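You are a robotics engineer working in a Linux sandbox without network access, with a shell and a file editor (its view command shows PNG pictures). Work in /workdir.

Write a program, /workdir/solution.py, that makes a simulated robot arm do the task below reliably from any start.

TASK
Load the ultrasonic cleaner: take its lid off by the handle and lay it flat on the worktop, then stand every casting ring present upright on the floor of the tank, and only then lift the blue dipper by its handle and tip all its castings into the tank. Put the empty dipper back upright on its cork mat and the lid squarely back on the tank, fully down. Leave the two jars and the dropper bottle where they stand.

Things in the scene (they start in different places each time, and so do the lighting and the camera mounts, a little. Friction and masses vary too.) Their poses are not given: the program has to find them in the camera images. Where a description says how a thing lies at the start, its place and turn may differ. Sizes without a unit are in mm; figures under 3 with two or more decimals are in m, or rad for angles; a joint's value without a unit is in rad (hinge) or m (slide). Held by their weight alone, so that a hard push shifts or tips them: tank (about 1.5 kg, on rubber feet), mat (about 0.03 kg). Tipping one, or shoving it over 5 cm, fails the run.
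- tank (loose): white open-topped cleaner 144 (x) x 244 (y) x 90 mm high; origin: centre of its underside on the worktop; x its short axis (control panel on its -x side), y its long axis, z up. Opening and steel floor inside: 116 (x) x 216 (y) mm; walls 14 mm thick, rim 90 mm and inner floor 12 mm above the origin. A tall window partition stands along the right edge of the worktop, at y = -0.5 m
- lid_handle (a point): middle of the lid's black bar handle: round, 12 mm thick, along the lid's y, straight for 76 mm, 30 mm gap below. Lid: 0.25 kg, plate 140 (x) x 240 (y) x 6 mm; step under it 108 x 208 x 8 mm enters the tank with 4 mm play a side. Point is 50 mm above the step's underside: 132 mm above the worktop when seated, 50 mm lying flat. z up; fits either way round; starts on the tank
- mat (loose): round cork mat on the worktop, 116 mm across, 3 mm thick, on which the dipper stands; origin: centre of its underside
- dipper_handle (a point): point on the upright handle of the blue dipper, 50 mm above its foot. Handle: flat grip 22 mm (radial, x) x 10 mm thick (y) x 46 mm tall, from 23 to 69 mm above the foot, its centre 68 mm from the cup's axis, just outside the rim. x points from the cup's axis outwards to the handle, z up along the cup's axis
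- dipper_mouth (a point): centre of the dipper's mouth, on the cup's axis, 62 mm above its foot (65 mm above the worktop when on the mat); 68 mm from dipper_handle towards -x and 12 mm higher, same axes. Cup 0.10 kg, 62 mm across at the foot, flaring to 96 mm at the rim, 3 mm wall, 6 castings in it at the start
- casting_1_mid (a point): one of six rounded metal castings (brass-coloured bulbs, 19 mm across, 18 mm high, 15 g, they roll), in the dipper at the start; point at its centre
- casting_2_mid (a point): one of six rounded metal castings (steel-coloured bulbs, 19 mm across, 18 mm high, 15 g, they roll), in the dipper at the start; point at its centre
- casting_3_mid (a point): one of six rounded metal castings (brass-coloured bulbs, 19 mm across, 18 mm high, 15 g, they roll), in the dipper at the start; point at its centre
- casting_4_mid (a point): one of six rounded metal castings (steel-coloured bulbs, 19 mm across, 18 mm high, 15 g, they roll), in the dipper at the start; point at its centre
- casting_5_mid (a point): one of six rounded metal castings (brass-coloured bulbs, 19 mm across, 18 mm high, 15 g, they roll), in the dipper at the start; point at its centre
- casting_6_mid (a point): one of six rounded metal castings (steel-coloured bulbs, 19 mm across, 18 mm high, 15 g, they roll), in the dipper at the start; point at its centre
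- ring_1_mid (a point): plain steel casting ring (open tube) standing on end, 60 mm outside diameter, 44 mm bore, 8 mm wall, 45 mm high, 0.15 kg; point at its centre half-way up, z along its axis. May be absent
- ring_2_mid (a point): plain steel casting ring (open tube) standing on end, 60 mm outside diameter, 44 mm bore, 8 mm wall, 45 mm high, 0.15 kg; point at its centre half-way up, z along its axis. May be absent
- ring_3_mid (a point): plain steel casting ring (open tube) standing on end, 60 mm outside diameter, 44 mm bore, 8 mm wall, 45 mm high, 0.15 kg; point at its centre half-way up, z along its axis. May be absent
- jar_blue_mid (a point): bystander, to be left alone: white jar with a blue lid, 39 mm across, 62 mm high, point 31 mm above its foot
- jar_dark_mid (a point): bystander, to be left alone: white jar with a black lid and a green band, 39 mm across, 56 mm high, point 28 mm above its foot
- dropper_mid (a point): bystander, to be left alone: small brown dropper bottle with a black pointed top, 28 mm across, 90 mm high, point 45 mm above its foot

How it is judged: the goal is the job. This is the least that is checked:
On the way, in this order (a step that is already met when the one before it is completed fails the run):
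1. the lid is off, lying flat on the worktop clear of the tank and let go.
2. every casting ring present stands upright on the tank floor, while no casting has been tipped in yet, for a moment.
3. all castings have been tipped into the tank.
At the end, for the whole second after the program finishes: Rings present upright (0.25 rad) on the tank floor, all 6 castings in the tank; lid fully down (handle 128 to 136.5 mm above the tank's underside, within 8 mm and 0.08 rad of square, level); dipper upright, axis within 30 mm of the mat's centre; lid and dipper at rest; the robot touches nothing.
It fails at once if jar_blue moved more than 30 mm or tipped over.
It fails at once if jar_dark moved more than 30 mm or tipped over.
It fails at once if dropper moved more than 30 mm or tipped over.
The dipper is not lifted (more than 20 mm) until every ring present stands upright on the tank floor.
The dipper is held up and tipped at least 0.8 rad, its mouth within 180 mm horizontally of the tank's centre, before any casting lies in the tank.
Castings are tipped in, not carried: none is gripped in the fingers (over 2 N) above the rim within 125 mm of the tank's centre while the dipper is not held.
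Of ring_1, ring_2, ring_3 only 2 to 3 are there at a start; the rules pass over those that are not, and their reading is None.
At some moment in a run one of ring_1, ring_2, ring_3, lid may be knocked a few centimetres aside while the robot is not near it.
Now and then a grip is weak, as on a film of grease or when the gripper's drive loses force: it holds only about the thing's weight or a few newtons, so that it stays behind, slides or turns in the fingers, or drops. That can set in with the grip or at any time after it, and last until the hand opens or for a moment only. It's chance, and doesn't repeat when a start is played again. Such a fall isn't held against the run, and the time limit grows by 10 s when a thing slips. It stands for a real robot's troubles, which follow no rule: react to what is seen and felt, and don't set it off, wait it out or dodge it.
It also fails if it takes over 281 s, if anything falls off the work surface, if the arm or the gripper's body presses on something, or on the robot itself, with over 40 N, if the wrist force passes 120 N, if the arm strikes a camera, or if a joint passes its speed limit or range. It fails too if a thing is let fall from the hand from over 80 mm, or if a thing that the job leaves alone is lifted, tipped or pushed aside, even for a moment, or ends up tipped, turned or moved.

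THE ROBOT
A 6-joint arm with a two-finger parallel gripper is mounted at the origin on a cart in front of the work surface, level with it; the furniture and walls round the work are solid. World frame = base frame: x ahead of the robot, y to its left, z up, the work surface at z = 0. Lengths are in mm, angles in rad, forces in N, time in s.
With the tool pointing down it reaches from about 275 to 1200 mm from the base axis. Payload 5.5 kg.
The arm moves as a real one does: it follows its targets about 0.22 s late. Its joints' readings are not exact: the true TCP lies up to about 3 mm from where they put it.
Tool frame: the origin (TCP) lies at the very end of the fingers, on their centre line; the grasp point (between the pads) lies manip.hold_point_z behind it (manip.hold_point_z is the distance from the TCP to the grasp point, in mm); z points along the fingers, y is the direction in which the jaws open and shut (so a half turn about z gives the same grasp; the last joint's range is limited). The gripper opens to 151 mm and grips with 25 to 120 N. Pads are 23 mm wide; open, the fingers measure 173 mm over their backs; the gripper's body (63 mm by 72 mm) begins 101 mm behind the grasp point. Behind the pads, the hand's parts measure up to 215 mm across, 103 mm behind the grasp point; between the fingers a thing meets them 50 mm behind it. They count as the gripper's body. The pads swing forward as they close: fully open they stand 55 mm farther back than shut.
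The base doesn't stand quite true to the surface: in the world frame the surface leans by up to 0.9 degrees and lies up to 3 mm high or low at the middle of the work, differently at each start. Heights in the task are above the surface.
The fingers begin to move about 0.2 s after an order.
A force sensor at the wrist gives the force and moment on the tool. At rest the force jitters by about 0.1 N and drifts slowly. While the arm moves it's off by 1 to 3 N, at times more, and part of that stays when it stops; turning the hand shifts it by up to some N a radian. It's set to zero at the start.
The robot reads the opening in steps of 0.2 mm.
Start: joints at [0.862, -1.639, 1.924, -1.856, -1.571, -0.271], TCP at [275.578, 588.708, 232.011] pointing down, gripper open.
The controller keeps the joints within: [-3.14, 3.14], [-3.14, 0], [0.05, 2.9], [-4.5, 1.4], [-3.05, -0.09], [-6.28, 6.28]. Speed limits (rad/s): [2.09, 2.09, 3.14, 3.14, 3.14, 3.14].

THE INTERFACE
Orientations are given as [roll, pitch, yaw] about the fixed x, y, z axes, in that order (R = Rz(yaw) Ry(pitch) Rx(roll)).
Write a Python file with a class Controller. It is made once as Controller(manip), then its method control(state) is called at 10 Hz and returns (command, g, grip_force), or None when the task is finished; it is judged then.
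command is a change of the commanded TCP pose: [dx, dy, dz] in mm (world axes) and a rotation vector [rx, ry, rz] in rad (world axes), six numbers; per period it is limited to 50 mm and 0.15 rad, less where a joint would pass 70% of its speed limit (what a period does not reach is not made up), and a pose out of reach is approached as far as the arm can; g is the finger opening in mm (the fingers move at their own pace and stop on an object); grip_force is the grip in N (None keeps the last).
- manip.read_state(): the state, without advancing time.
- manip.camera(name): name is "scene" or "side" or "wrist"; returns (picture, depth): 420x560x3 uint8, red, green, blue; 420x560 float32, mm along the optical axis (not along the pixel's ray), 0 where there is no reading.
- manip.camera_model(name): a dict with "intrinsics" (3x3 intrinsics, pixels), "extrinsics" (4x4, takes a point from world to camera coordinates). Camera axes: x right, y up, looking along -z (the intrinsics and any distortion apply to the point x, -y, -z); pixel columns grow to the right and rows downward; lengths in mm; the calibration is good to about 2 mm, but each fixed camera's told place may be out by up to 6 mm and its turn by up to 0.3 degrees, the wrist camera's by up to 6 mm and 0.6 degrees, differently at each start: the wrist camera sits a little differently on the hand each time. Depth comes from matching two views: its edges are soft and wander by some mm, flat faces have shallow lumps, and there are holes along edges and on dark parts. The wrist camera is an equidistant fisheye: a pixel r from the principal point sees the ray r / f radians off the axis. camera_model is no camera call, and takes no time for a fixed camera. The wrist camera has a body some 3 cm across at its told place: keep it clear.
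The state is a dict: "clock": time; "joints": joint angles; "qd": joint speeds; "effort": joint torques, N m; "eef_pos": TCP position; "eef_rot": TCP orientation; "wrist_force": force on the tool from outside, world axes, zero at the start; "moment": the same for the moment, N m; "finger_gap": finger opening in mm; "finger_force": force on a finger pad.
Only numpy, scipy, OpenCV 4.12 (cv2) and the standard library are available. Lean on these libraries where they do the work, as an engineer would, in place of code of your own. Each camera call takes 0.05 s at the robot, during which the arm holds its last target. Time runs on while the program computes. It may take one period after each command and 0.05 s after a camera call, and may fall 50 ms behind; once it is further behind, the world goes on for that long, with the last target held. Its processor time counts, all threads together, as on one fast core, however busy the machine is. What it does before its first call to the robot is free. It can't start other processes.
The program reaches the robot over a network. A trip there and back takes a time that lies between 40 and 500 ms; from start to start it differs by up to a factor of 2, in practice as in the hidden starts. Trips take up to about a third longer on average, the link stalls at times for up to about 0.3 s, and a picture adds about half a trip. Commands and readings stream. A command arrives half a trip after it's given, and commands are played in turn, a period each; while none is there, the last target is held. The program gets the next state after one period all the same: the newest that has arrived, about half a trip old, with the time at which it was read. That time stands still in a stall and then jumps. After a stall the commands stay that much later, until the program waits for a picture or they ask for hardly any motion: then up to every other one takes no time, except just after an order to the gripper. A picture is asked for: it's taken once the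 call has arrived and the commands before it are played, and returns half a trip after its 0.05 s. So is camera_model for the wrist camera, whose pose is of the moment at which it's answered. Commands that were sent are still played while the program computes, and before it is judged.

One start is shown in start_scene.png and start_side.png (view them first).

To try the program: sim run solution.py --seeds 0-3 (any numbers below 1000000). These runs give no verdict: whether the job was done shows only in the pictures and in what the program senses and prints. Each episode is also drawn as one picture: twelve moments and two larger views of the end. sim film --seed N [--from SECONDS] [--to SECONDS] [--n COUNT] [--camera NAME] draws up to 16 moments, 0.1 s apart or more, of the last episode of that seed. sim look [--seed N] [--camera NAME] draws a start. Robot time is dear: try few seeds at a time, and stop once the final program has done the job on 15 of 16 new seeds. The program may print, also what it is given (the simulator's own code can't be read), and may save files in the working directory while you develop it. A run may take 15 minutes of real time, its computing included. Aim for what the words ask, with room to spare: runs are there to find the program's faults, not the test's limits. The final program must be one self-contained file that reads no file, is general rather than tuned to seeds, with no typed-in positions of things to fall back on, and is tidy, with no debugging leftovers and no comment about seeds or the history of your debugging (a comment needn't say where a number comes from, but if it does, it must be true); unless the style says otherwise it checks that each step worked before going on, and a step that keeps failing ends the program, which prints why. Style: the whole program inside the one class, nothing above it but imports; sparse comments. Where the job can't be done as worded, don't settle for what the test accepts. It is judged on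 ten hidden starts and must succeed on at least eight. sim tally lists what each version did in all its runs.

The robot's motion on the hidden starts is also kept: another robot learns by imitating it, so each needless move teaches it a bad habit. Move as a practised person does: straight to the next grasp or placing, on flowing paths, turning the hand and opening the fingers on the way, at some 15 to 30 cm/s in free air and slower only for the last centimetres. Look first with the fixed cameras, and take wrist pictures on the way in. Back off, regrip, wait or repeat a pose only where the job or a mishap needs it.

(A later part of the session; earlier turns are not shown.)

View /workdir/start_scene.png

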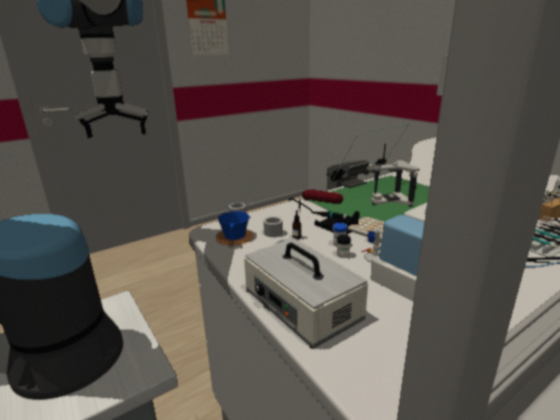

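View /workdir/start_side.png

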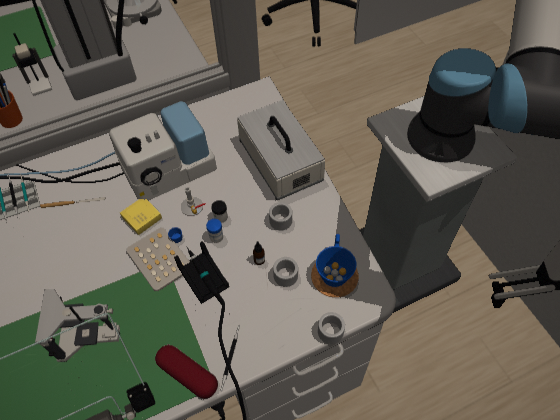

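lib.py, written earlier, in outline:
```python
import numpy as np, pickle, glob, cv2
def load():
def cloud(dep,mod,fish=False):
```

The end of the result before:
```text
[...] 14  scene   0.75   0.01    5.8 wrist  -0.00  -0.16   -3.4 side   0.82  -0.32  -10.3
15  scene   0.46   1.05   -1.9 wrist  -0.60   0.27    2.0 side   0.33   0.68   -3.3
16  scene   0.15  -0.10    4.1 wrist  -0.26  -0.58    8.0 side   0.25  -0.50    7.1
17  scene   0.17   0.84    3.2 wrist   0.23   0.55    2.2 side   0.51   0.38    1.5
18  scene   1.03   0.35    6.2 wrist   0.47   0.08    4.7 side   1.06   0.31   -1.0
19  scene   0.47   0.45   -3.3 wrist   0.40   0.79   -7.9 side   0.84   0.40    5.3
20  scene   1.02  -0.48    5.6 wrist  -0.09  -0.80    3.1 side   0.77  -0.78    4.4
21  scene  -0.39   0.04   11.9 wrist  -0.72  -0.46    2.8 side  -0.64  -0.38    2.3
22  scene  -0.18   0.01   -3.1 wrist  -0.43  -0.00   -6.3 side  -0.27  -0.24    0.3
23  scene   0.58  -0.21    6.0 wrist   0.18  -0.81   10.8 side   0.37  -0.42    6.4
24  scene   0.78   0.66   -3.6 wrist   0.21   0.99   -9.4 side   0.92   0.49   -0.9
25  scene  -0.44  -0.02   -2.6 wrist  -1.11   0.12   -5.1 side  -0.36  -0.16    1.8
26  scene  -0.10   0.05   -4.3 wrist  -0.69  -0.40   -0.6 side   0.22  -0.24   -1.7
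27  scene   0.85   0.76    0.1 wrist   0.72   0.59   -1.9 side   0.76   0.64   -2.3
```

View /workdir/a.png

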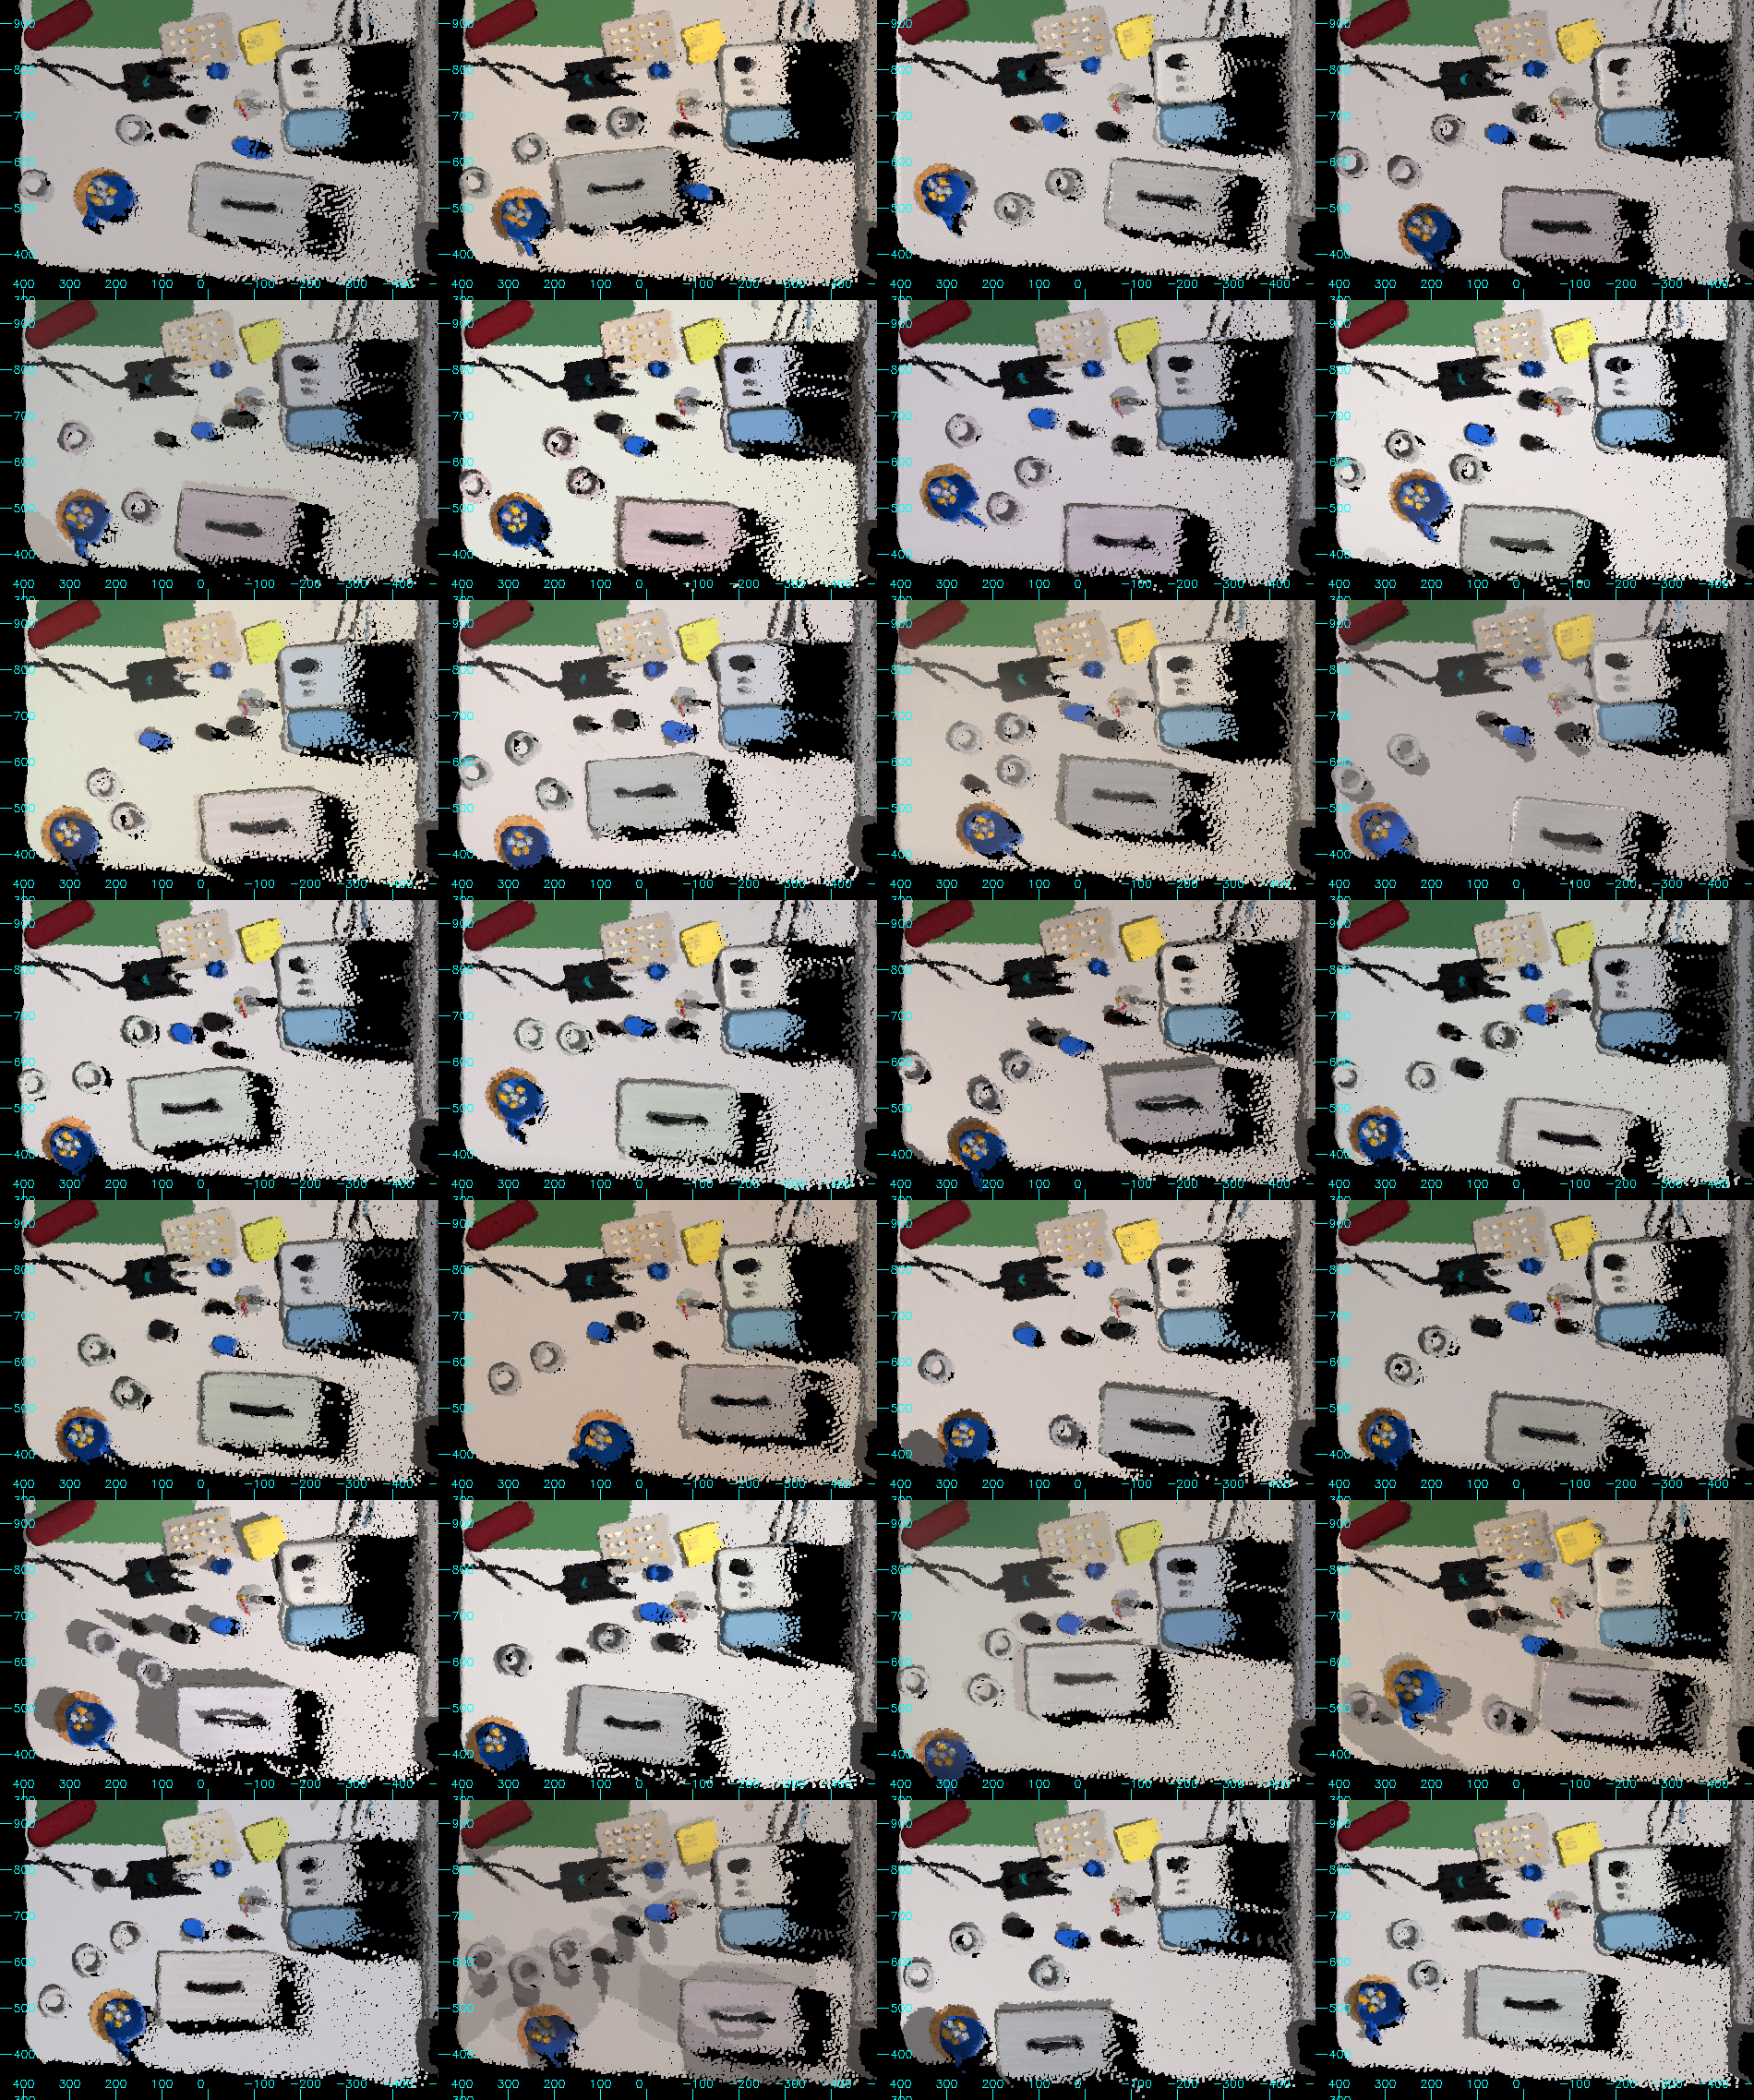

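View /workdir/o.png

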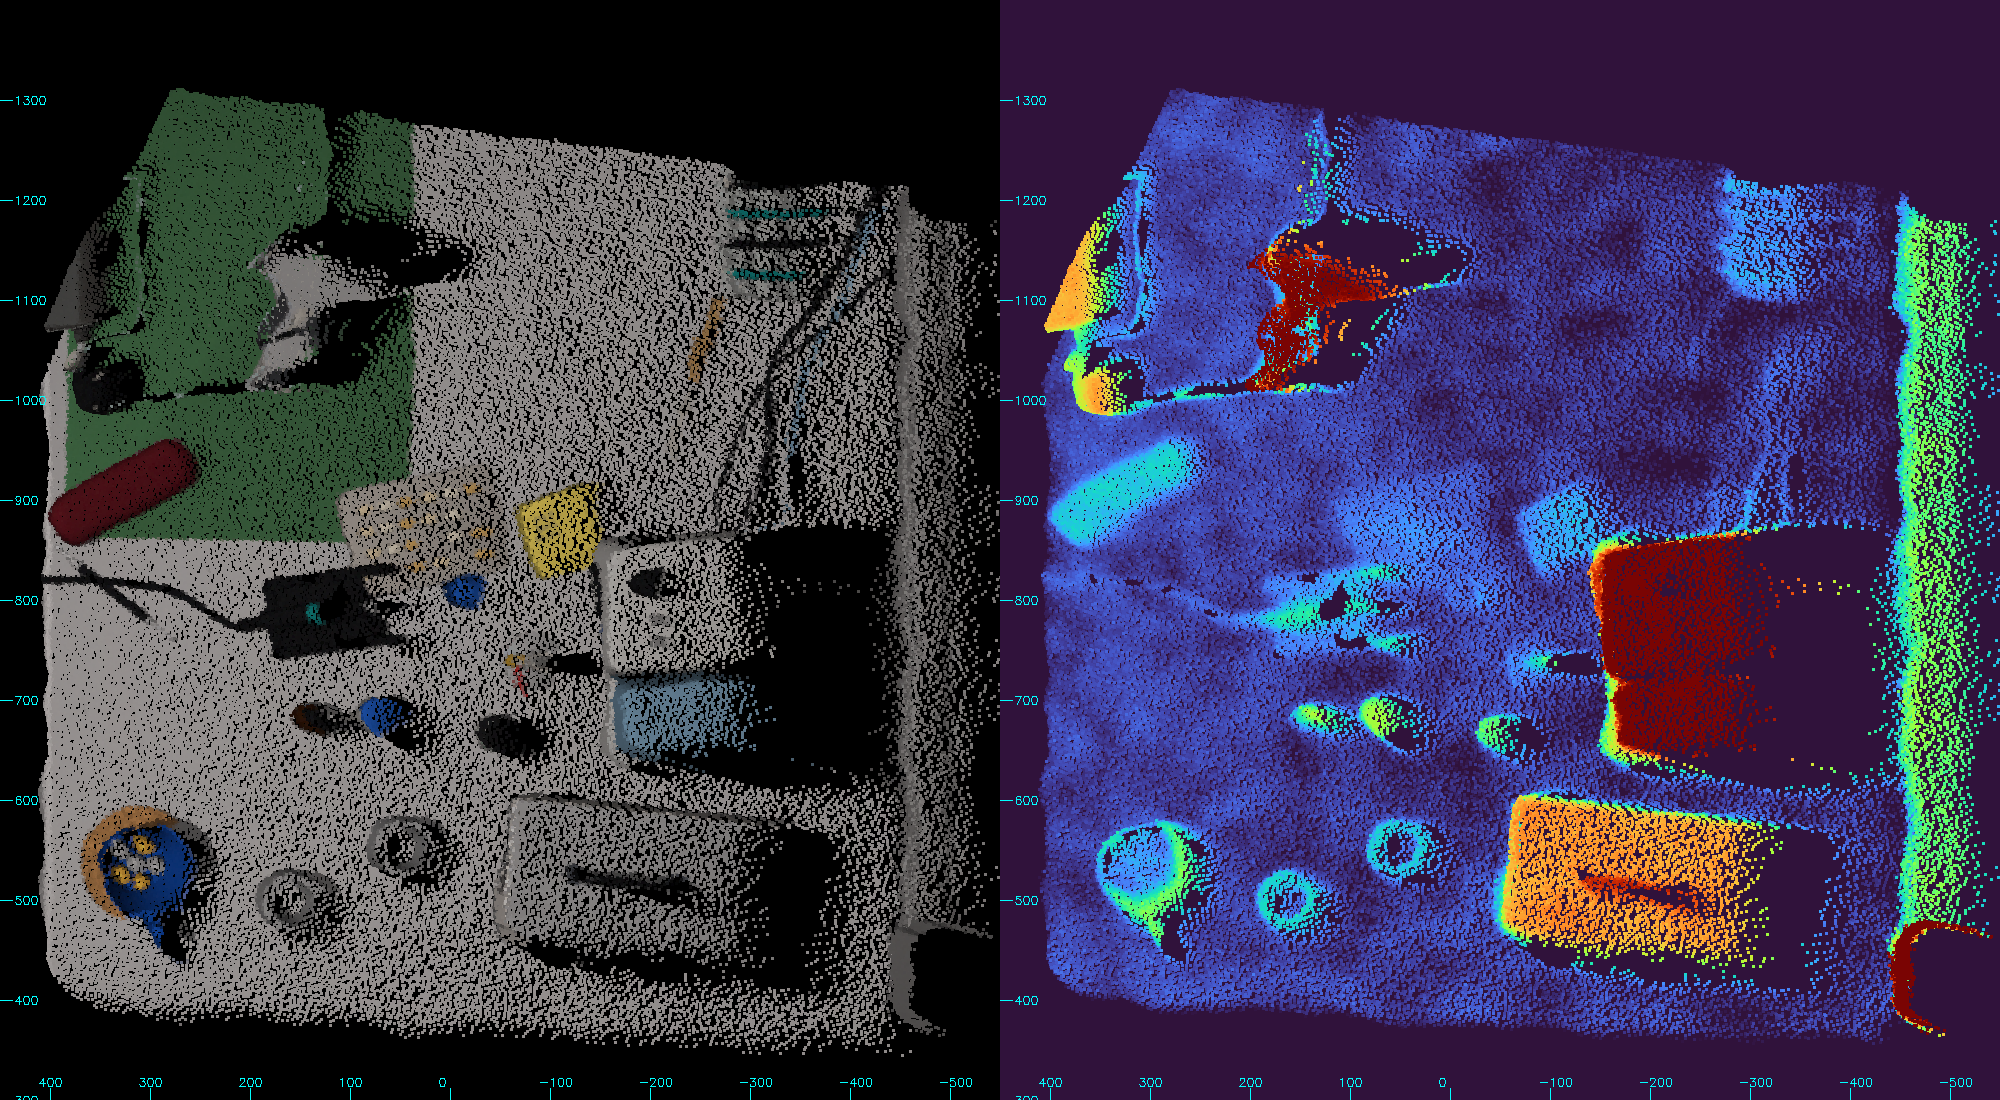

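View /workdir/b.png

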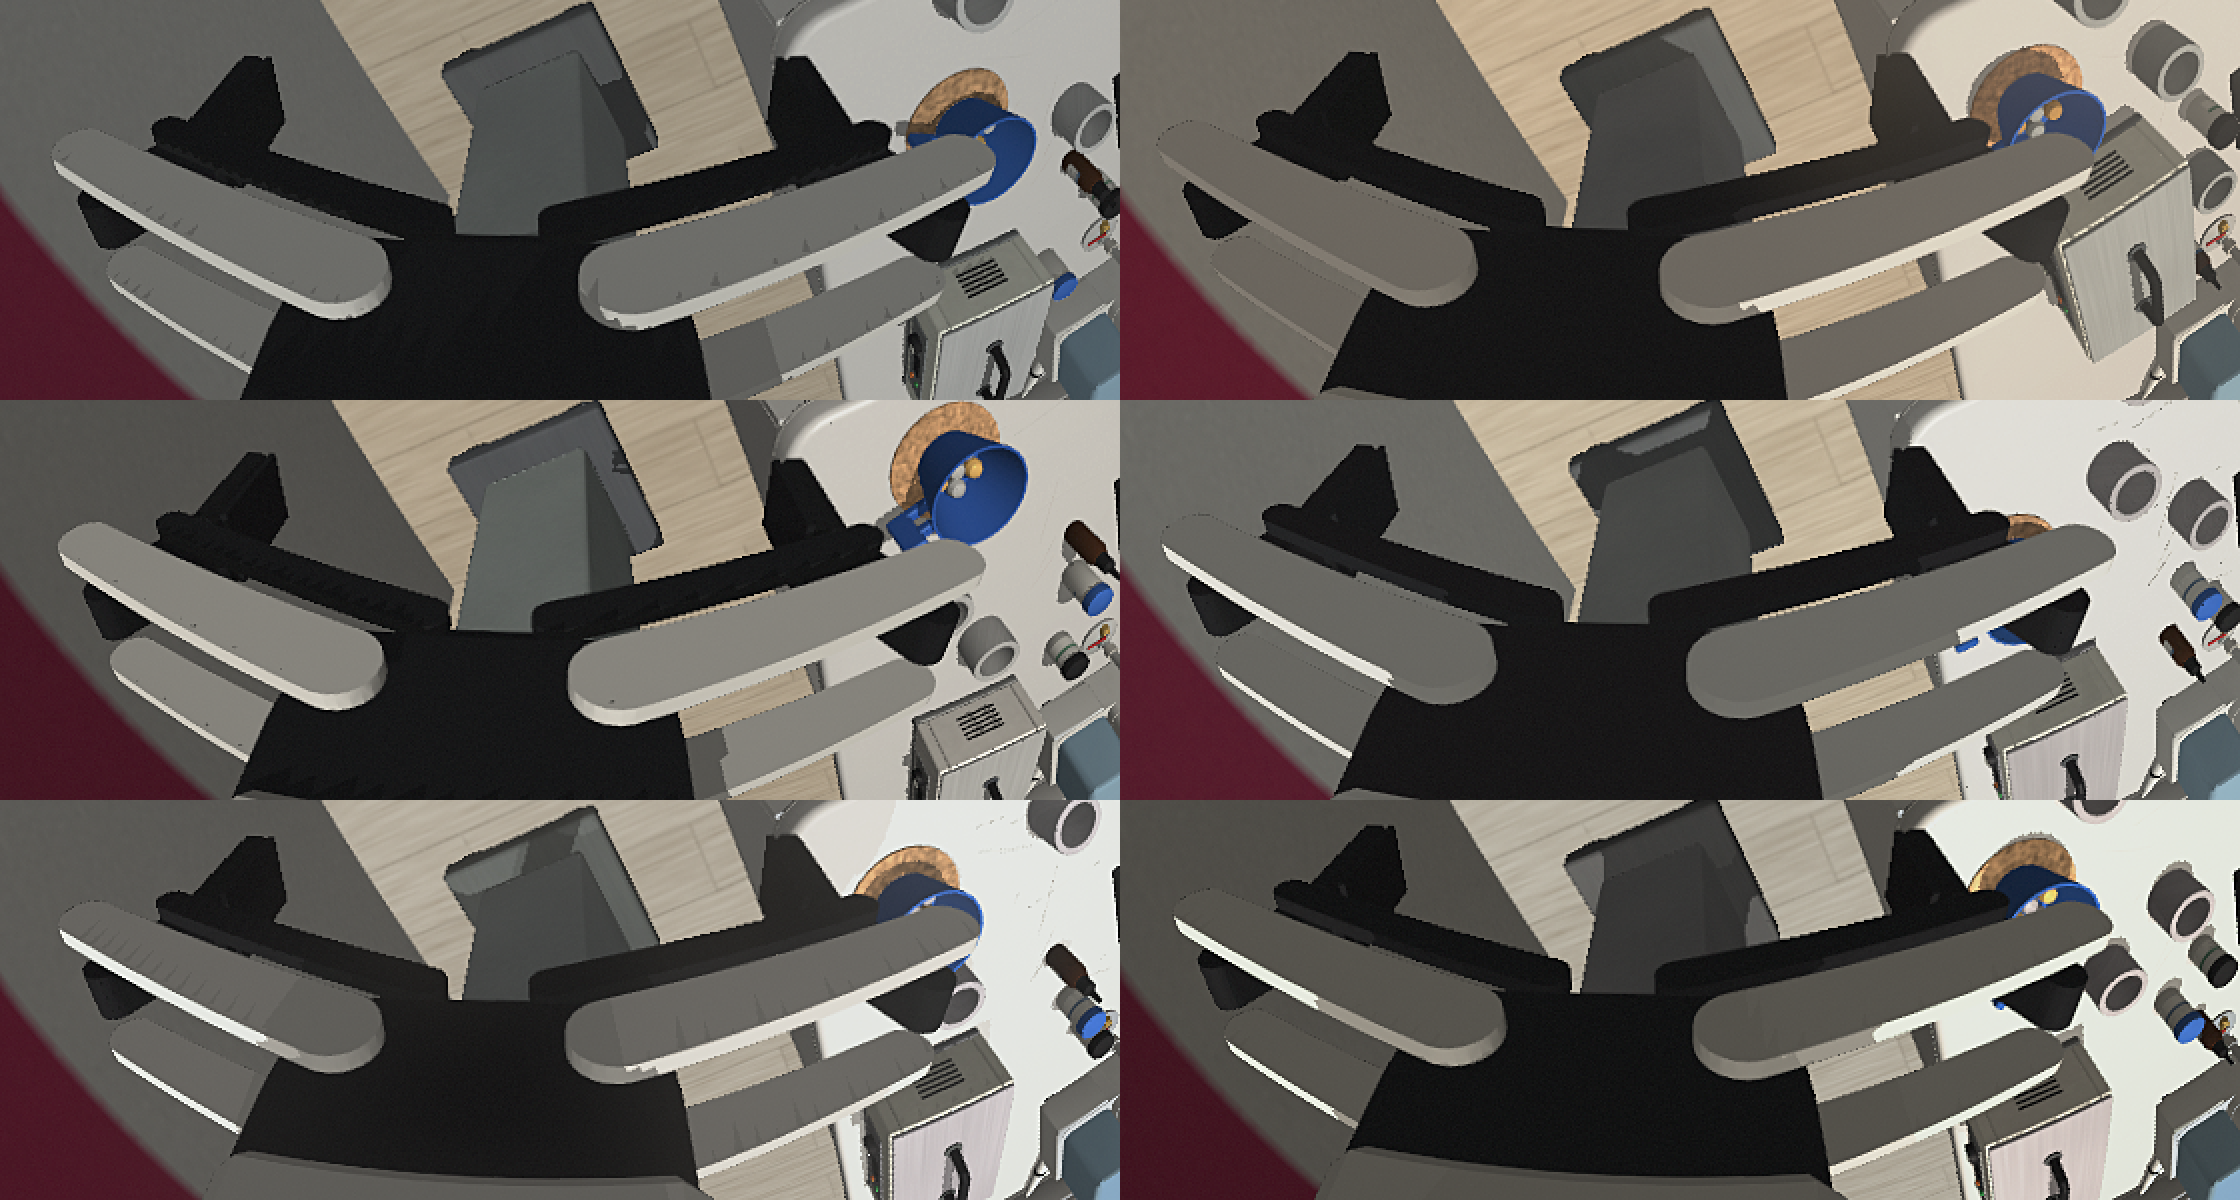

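```bash
cd /workdir; cat > ex1.py <<'E'
import numpy as np, pickle
from scipy.spatial.transform import Rotation as R
def down(y): return R.from_euler('xyz',[np.pi,0,y])
class Controller:
    def __init__(s, m):
        s.m=m; s.gen=None; s.log=[]; s.pics=[]; s.g=151
    def control(s, st):
        s.st=st; s.log.append(st)
        if s.gen is None:
            s.p=st['eef_pos'].copy(); s.r=R.from_euler('xyz',st['eef_rot']); s.gen=s.run()
        o=next(s.gen,None)
        if o is None: pickle.dump((s.log,s.pics),open('/workdir/d/ex1.pkl','wb'))
        else: s.log[-1]=dict(st,cmd=s.p.copy(),g=s.g)
        return o
    def go(s,p,r,n):
        p0=s.p.copy();d=np.array(p)-p0;w=(r*s.r.inv()).as_rotvec();r0=s.r;u0=0
        for i in range(1,n+1):
            u=i/n;u=u*u*(3-2*u)
            s.p=p0+d*u;s.r=R.from_rotvec(w*u)*r0
            yield np.r_[d*(u-u0),w*(u-u0)],s.g,40
            u0=u
    def wait(s,n):
        for i in range(n): yield np.zeros(6),s.g,40
    def pic(s,tag,n='wrist'):
        t0=s.m.read_state()['clock'];a=s.m.camera(n);st=s.m.read_state();mod=s.m.camera_model(n)
        s.pics.append((tag,a,mod,st)); print(tag,t0,st['clock'],s.m.read_state()['clock'],st['eef_pos'].round(1),st['finger_gap'],st['wrist_force'].round(1))
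    def run(s):
        s.pic('start')
        yield from s.go([450,250,200],down(0.5),22)
        s.pic('moving')
        for g in (151,120,90,75,60,40,10,0):
            s.g=g
            yield from s.wait(9)
            s.pic('g%d'%g)
        s.g=60
        yield from s.go([500,-90,200],down(1.45),22)
        yield from s.wait(5)
        s.pic('lid'); s.pic('scene','scene');s.pic('side','side')
        s.g=90
        yield from s.go([640,160,130],down(0),22)
        yield from s.wait(5)
        s.pic('ring')
        s.g=40
        yield from s.go([450,265,130],down(-0.6)*R.from_euler('y',0.35),22)
        yield from s.wait(5)
        s.pic('dip')
E
sim run ex1.py --seeds 0
cat > v3.py <<'E'
from lib import *
from scipy.spatial.transform import Rotation as R
log,pics=pickle.load(open('d/ex1.pkl','rb'))
P={t:(a,m,s) for t,a,m,s in pics}
ts=['g151','g90','g60','g10','lid','ring','dip','scene','side']
cv2.imwrite('a.png',np.vstack([np.hstack([P[t][0][0][...,::-1] for t in ts[3*j:3*j+3]]) for j in range(3)]))
o=[]
for t in ['g151','g120','g90','g75','g60','g40','g10','g0']:
    (im,dep),m,s=P[t];X=cloud(dep,m,True)[dep>0];c=im[dep>0]
    X=(X-s['eef_pos'])@R.from_euler('xyz',s['eef_rot']).as_matrix()
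    k=(X[:,2]<30)&(X[:,2]>-150)&(abs(X[:,1])<120);X=X[k];c=c[k]
    I=np.full((360,480,3),255,np.uint8)
    for a in range(-120,120,20): I[:,(a+120)*2]=200
    for a in range(-140,30,20): I[(a+150)*2]=200
    I[300]=0;I[:,240]=0
    I[((X[:,2]+150)*2).astype(int),((X[:,1]+120)*2).astype(int)]=cv2.applyColorMap(np.clip(X[:,:1]*4+100,0,255).astype(np.uint8),cv2.COLORMAP_JET)[:,0]
    cv2.putText(I,'%s %.1f'%(t,s['finger_gap']),(5,350),0,.6,(0,0,0));o.append(I)
cv2.imwrite('b.png',np.vstack([np.hstack(o[:4]),np.hstack(o[4:])]))
for l in log[:45]: print(l['clock'],l['eef_pos'].round(1),l['cmd'].round(1),l['finger_gap'],l['g'],l['wrist_force'].round(1))
E
python3 v3.py
```

View /workdir/a.png

View /workdir/b.png

```text
seed 0: ran (23.97 s)
  peaks (forces smoothed over 0.04 s; joint_speed as a share of its limit): {'wrist_N': 0.78, 'joint_speed': 0.42}
  printed:
    start 0.0 0.1583 0.3333 [275.6 588.7 232. ] 150.72 [-0.1  0.  -0.1]
    moving 2.525 2.775 2.8833 [447.3 255.5 200.5] 150.72 [ 0.9 -0.4 -0.7]
    g151 3.7833 3.9917 4.1083 [450. 250. 200.] 150.72 [ 0.4  0.  -0.1]
    g120 5.0 5.2333 5.35 [450. 250. 200.] 120.00000000000001 [ 0.4 -0.1  0. ]
    g90 6.25 6.475 6.6167 [450. 250. 200.] 90.048 [0.3 0.1 0. ]
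    g75 7.5 7.7417 7.8667 [450. 250. 200.] 75.072 [ 0.3 -0.1 -0. ]
    g60 8.7583 9.0083 9.125 [450. 250. 200.] 59.903999999999996 [ 0.4 -0.1 -0. ]
    g40 10.025 10.275 10.3833 [450. 250. 200.] 39.936 [ 0.3 -0.2  0. ]
    g10 11.2833 11.475 11.625 [450. 250. 200.] 9.984 [ 0.3 -0.1 -0. ]
    g0 12.525 12.7333 12.8417 [450. 250. 200.] 0.0 [ 0.3 -0.1 -0. ]
    lid 15.55 15.7917 15.9 [500.  -89.9 200. ] 59.903999999999996 [ 0.   0.2 -0.2]
    scene 15.9 16.1083 16.1083 [500. -90. 200.] 59.903999999999996 [-0.2  0.2 -0.1]
    side 16.1083 16.3333 16.3333 [500. -90. 200.] 59.903999999999996 [-0.2  0.2 -0.1]
    ring 19.025 19.35 19.4667 [640. 160. 130.] 90.048 [ 0.4 -0.4 -0.1]
    dip 22.15 22.5083 22.625 [450. 265. 130.] 39.936 [ 0.5 -0.7  0.2]
seed 0 drawn, picture: /workdir/pics/film_29_0.png
1 run
0.0 [275.6 588.7 232. ] [276.6 586.7 231.8] 150.72 151 [0. 0. 0.]
0.4333 [275.6 588.7 232. ] [279.6 580.8 231.3] 150.72 151 [-0.   0.  -0.1]
0.5167 [275.6 588.7 232. ] [284.4 571.5 230.4] 150.72 151 [ 0.  0. -0.]
0.6333 [275.9 588.  231.9] [290.8 559.2 229.2] 150.72 151 [-0.3  0.6 -0.1]
0.7167 [276.9 586.1 231.8] [298.5 544.2 227.8] 150.72 151 [-0.6  0.5 -0. ]
0.8167 [279.4 581.4 231.3] [307.4 526.9 226.2] 150.72 151 [-1.1  0.6  0.3]
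0.9167 [283.5 573.6 230.6] [317.3 507.7 224.3] 150.72 151 [-0.5  0.4 -0.7]
1.025 [289.7 561.8 229.5] [328.  486.9 222.4] 150.72 151 [0.7 1.2 0. ]
1.125 [296.8 548.2 228.3] [339.3 465.  220.3] 150.72 151 [-0.1  0.6 -0. ]
1.2333 [305.2 532.1 226.8] [350.9 442.4 218.2] 150.72 151 [-0.2  0.9 -0.2]
1.3333 [314.3 514.8 225.2] [362.8 419.3 216. ] 150.72 151 [-1.2  0.7 -0.3]
1.425 [323.6 497.2 223.6] [374.6 396.3 213.8] 150.72 151 [ 0.   0.1 -1.2]
1.525 [334.4 476.4 221.6] [386.3 373.7 211.7] 150.72 151 [-0.5  0.9  0.3]
1.6083 [343.8 458.3 219.9] [397.6 351.8 209.6] 150.72 151 [0.1 1.4 0.7]
1.7167 [356.4 434.  217.6] [408.3 331.  207.7] 150.72 151 [ 0.5  1.3 -0.2]
1.8083 [367.2 413.2 215.6] [418.2 311.8 205.8] 150.72 151 [-0.2  0.6 -0.7]
1.9167 [379.8 388.8 213.3] [427.1 294.5 204.2] 150.72 151 [ 1.  -0.1  0.4]
2.0333 [393.  363.2 210.8] [434.8 279.5 202.8] 150.72 151 [1.2 0.2 0.1]
2.1333 [403.7 342.2 208.8] [441.2 267.2 201.6] 150.72 151 [-0.1 -0.1  0.5]
2.225 [412.9 324.1 207.1] [445.9 257.9 200.7] 150.72 151 [-0.2 -0.6  0.3]
2.325 [422.  306.  205.3] [449.  252.  200.2] 150.72 151 [0.6 0.4 0.3]
2.4167 [429.5 291.3 203.9] [450. 250. 200.] 150.72 151 [ 0.7 -0.2 -0.1]
2.525 [437.  276.4 202.5] [450. 250. 200.] 150.72 151 [-0.2 -0.8 -0.1]
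2.9833 [449.5 251.  200.1] [450. 250. 200.] 150.72 151 [ 0.4 -0.3  0. ]
3.075 [449.8 250.4 200. ] [450. 250. 200.] 150.72 151 [ 0.5  0.1 -0.1]
3.1833 [449.9 250.2 200. ] [450. 250. 200.] 150.72 151 [ 0.4 -0.2 -0.2]
3.2833 [450.  250.1 200. ] [450. 250. 200.] 150.72 151 [ 0.4 -0.1 -0.1]
3.375 [450. 250. 200.] [450. 250. 200.] 150.72 151 [ 0.3 -0.2 -0.2]
3.4833 [450. 250. 200.] [450. 250. 200.] 150.72 151 [ 0.3 -0.1 -0. ]
3.5833 [450. 250. 200.] [450. 250. 200.] 150.72 151 [ 0.4 -0.1 -0.1]
3.6833 [450. 250. 200.] [450. 250. 200.] 150.72 151 [ 0.4 -0.  -0.1]
3.7833 [450. 250. 200.] [450. 250. 200.] 150.72 120 [ 0.3 -0.2 -0.1]
4.2 [450. 250. 200.] [450. 250. 200.] 150.72 120 [ 0.3 -0.  -0. ]
4.3083 [450. 250. 200.] [450. 250. 200.] 150.72 120 [ 0.4 -0.1 -0.2]
4.4 [450. 250. 200.] [450. 250. 200.] 150.72 120 [ 0.3 -0.   0. ]
4.5083 [450. 250. 200.] [450. 250. 200.] 141.888 120 [ 0.4 -0.1 -0.1]
4.6083 [450. 250. 200.] [450. 250. 200.] 128.256 120 [ 0.3 -0.  -0. ]
4.7 [450. 250. 200.] [450. 250. 200.] 120.00000000000001 120 [ 0.3  0.  -0. ]
4.8083 [450. 250. 200.] [450. 250. 200.] 120.00000000000001 120 [ 0.3 -0.1 -0. ]
4.875 [450. 250. 200.] [450. 250. 200.] 120.00000000000001 120 [ 0.4 -0.1 -0. ]
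5.0 [450. 250. 200.] [450. 250. 200.] 120.00000000000001 90 [ 0.3 -0.  -0. ]
5.45 [450. 250. 200.] [450. 250. 200.] 120.00000000000001 90 [ 0.3 -0.  -0. ]
5.55 [450. 250. 200.] [450. 250. 200.] 120.00000000000001 90 [ 0.4 -0.1  0.1]
5.6333 [450. 250. 200.] [450. 250. 200.] 120.00000000000001 90 [ 0.3 -0.1 -0. ]
5.7333 [450. 250. 200.] [450. 250. 200.] 110.976 90 [ 0.5 -0.1 -0.3]
```

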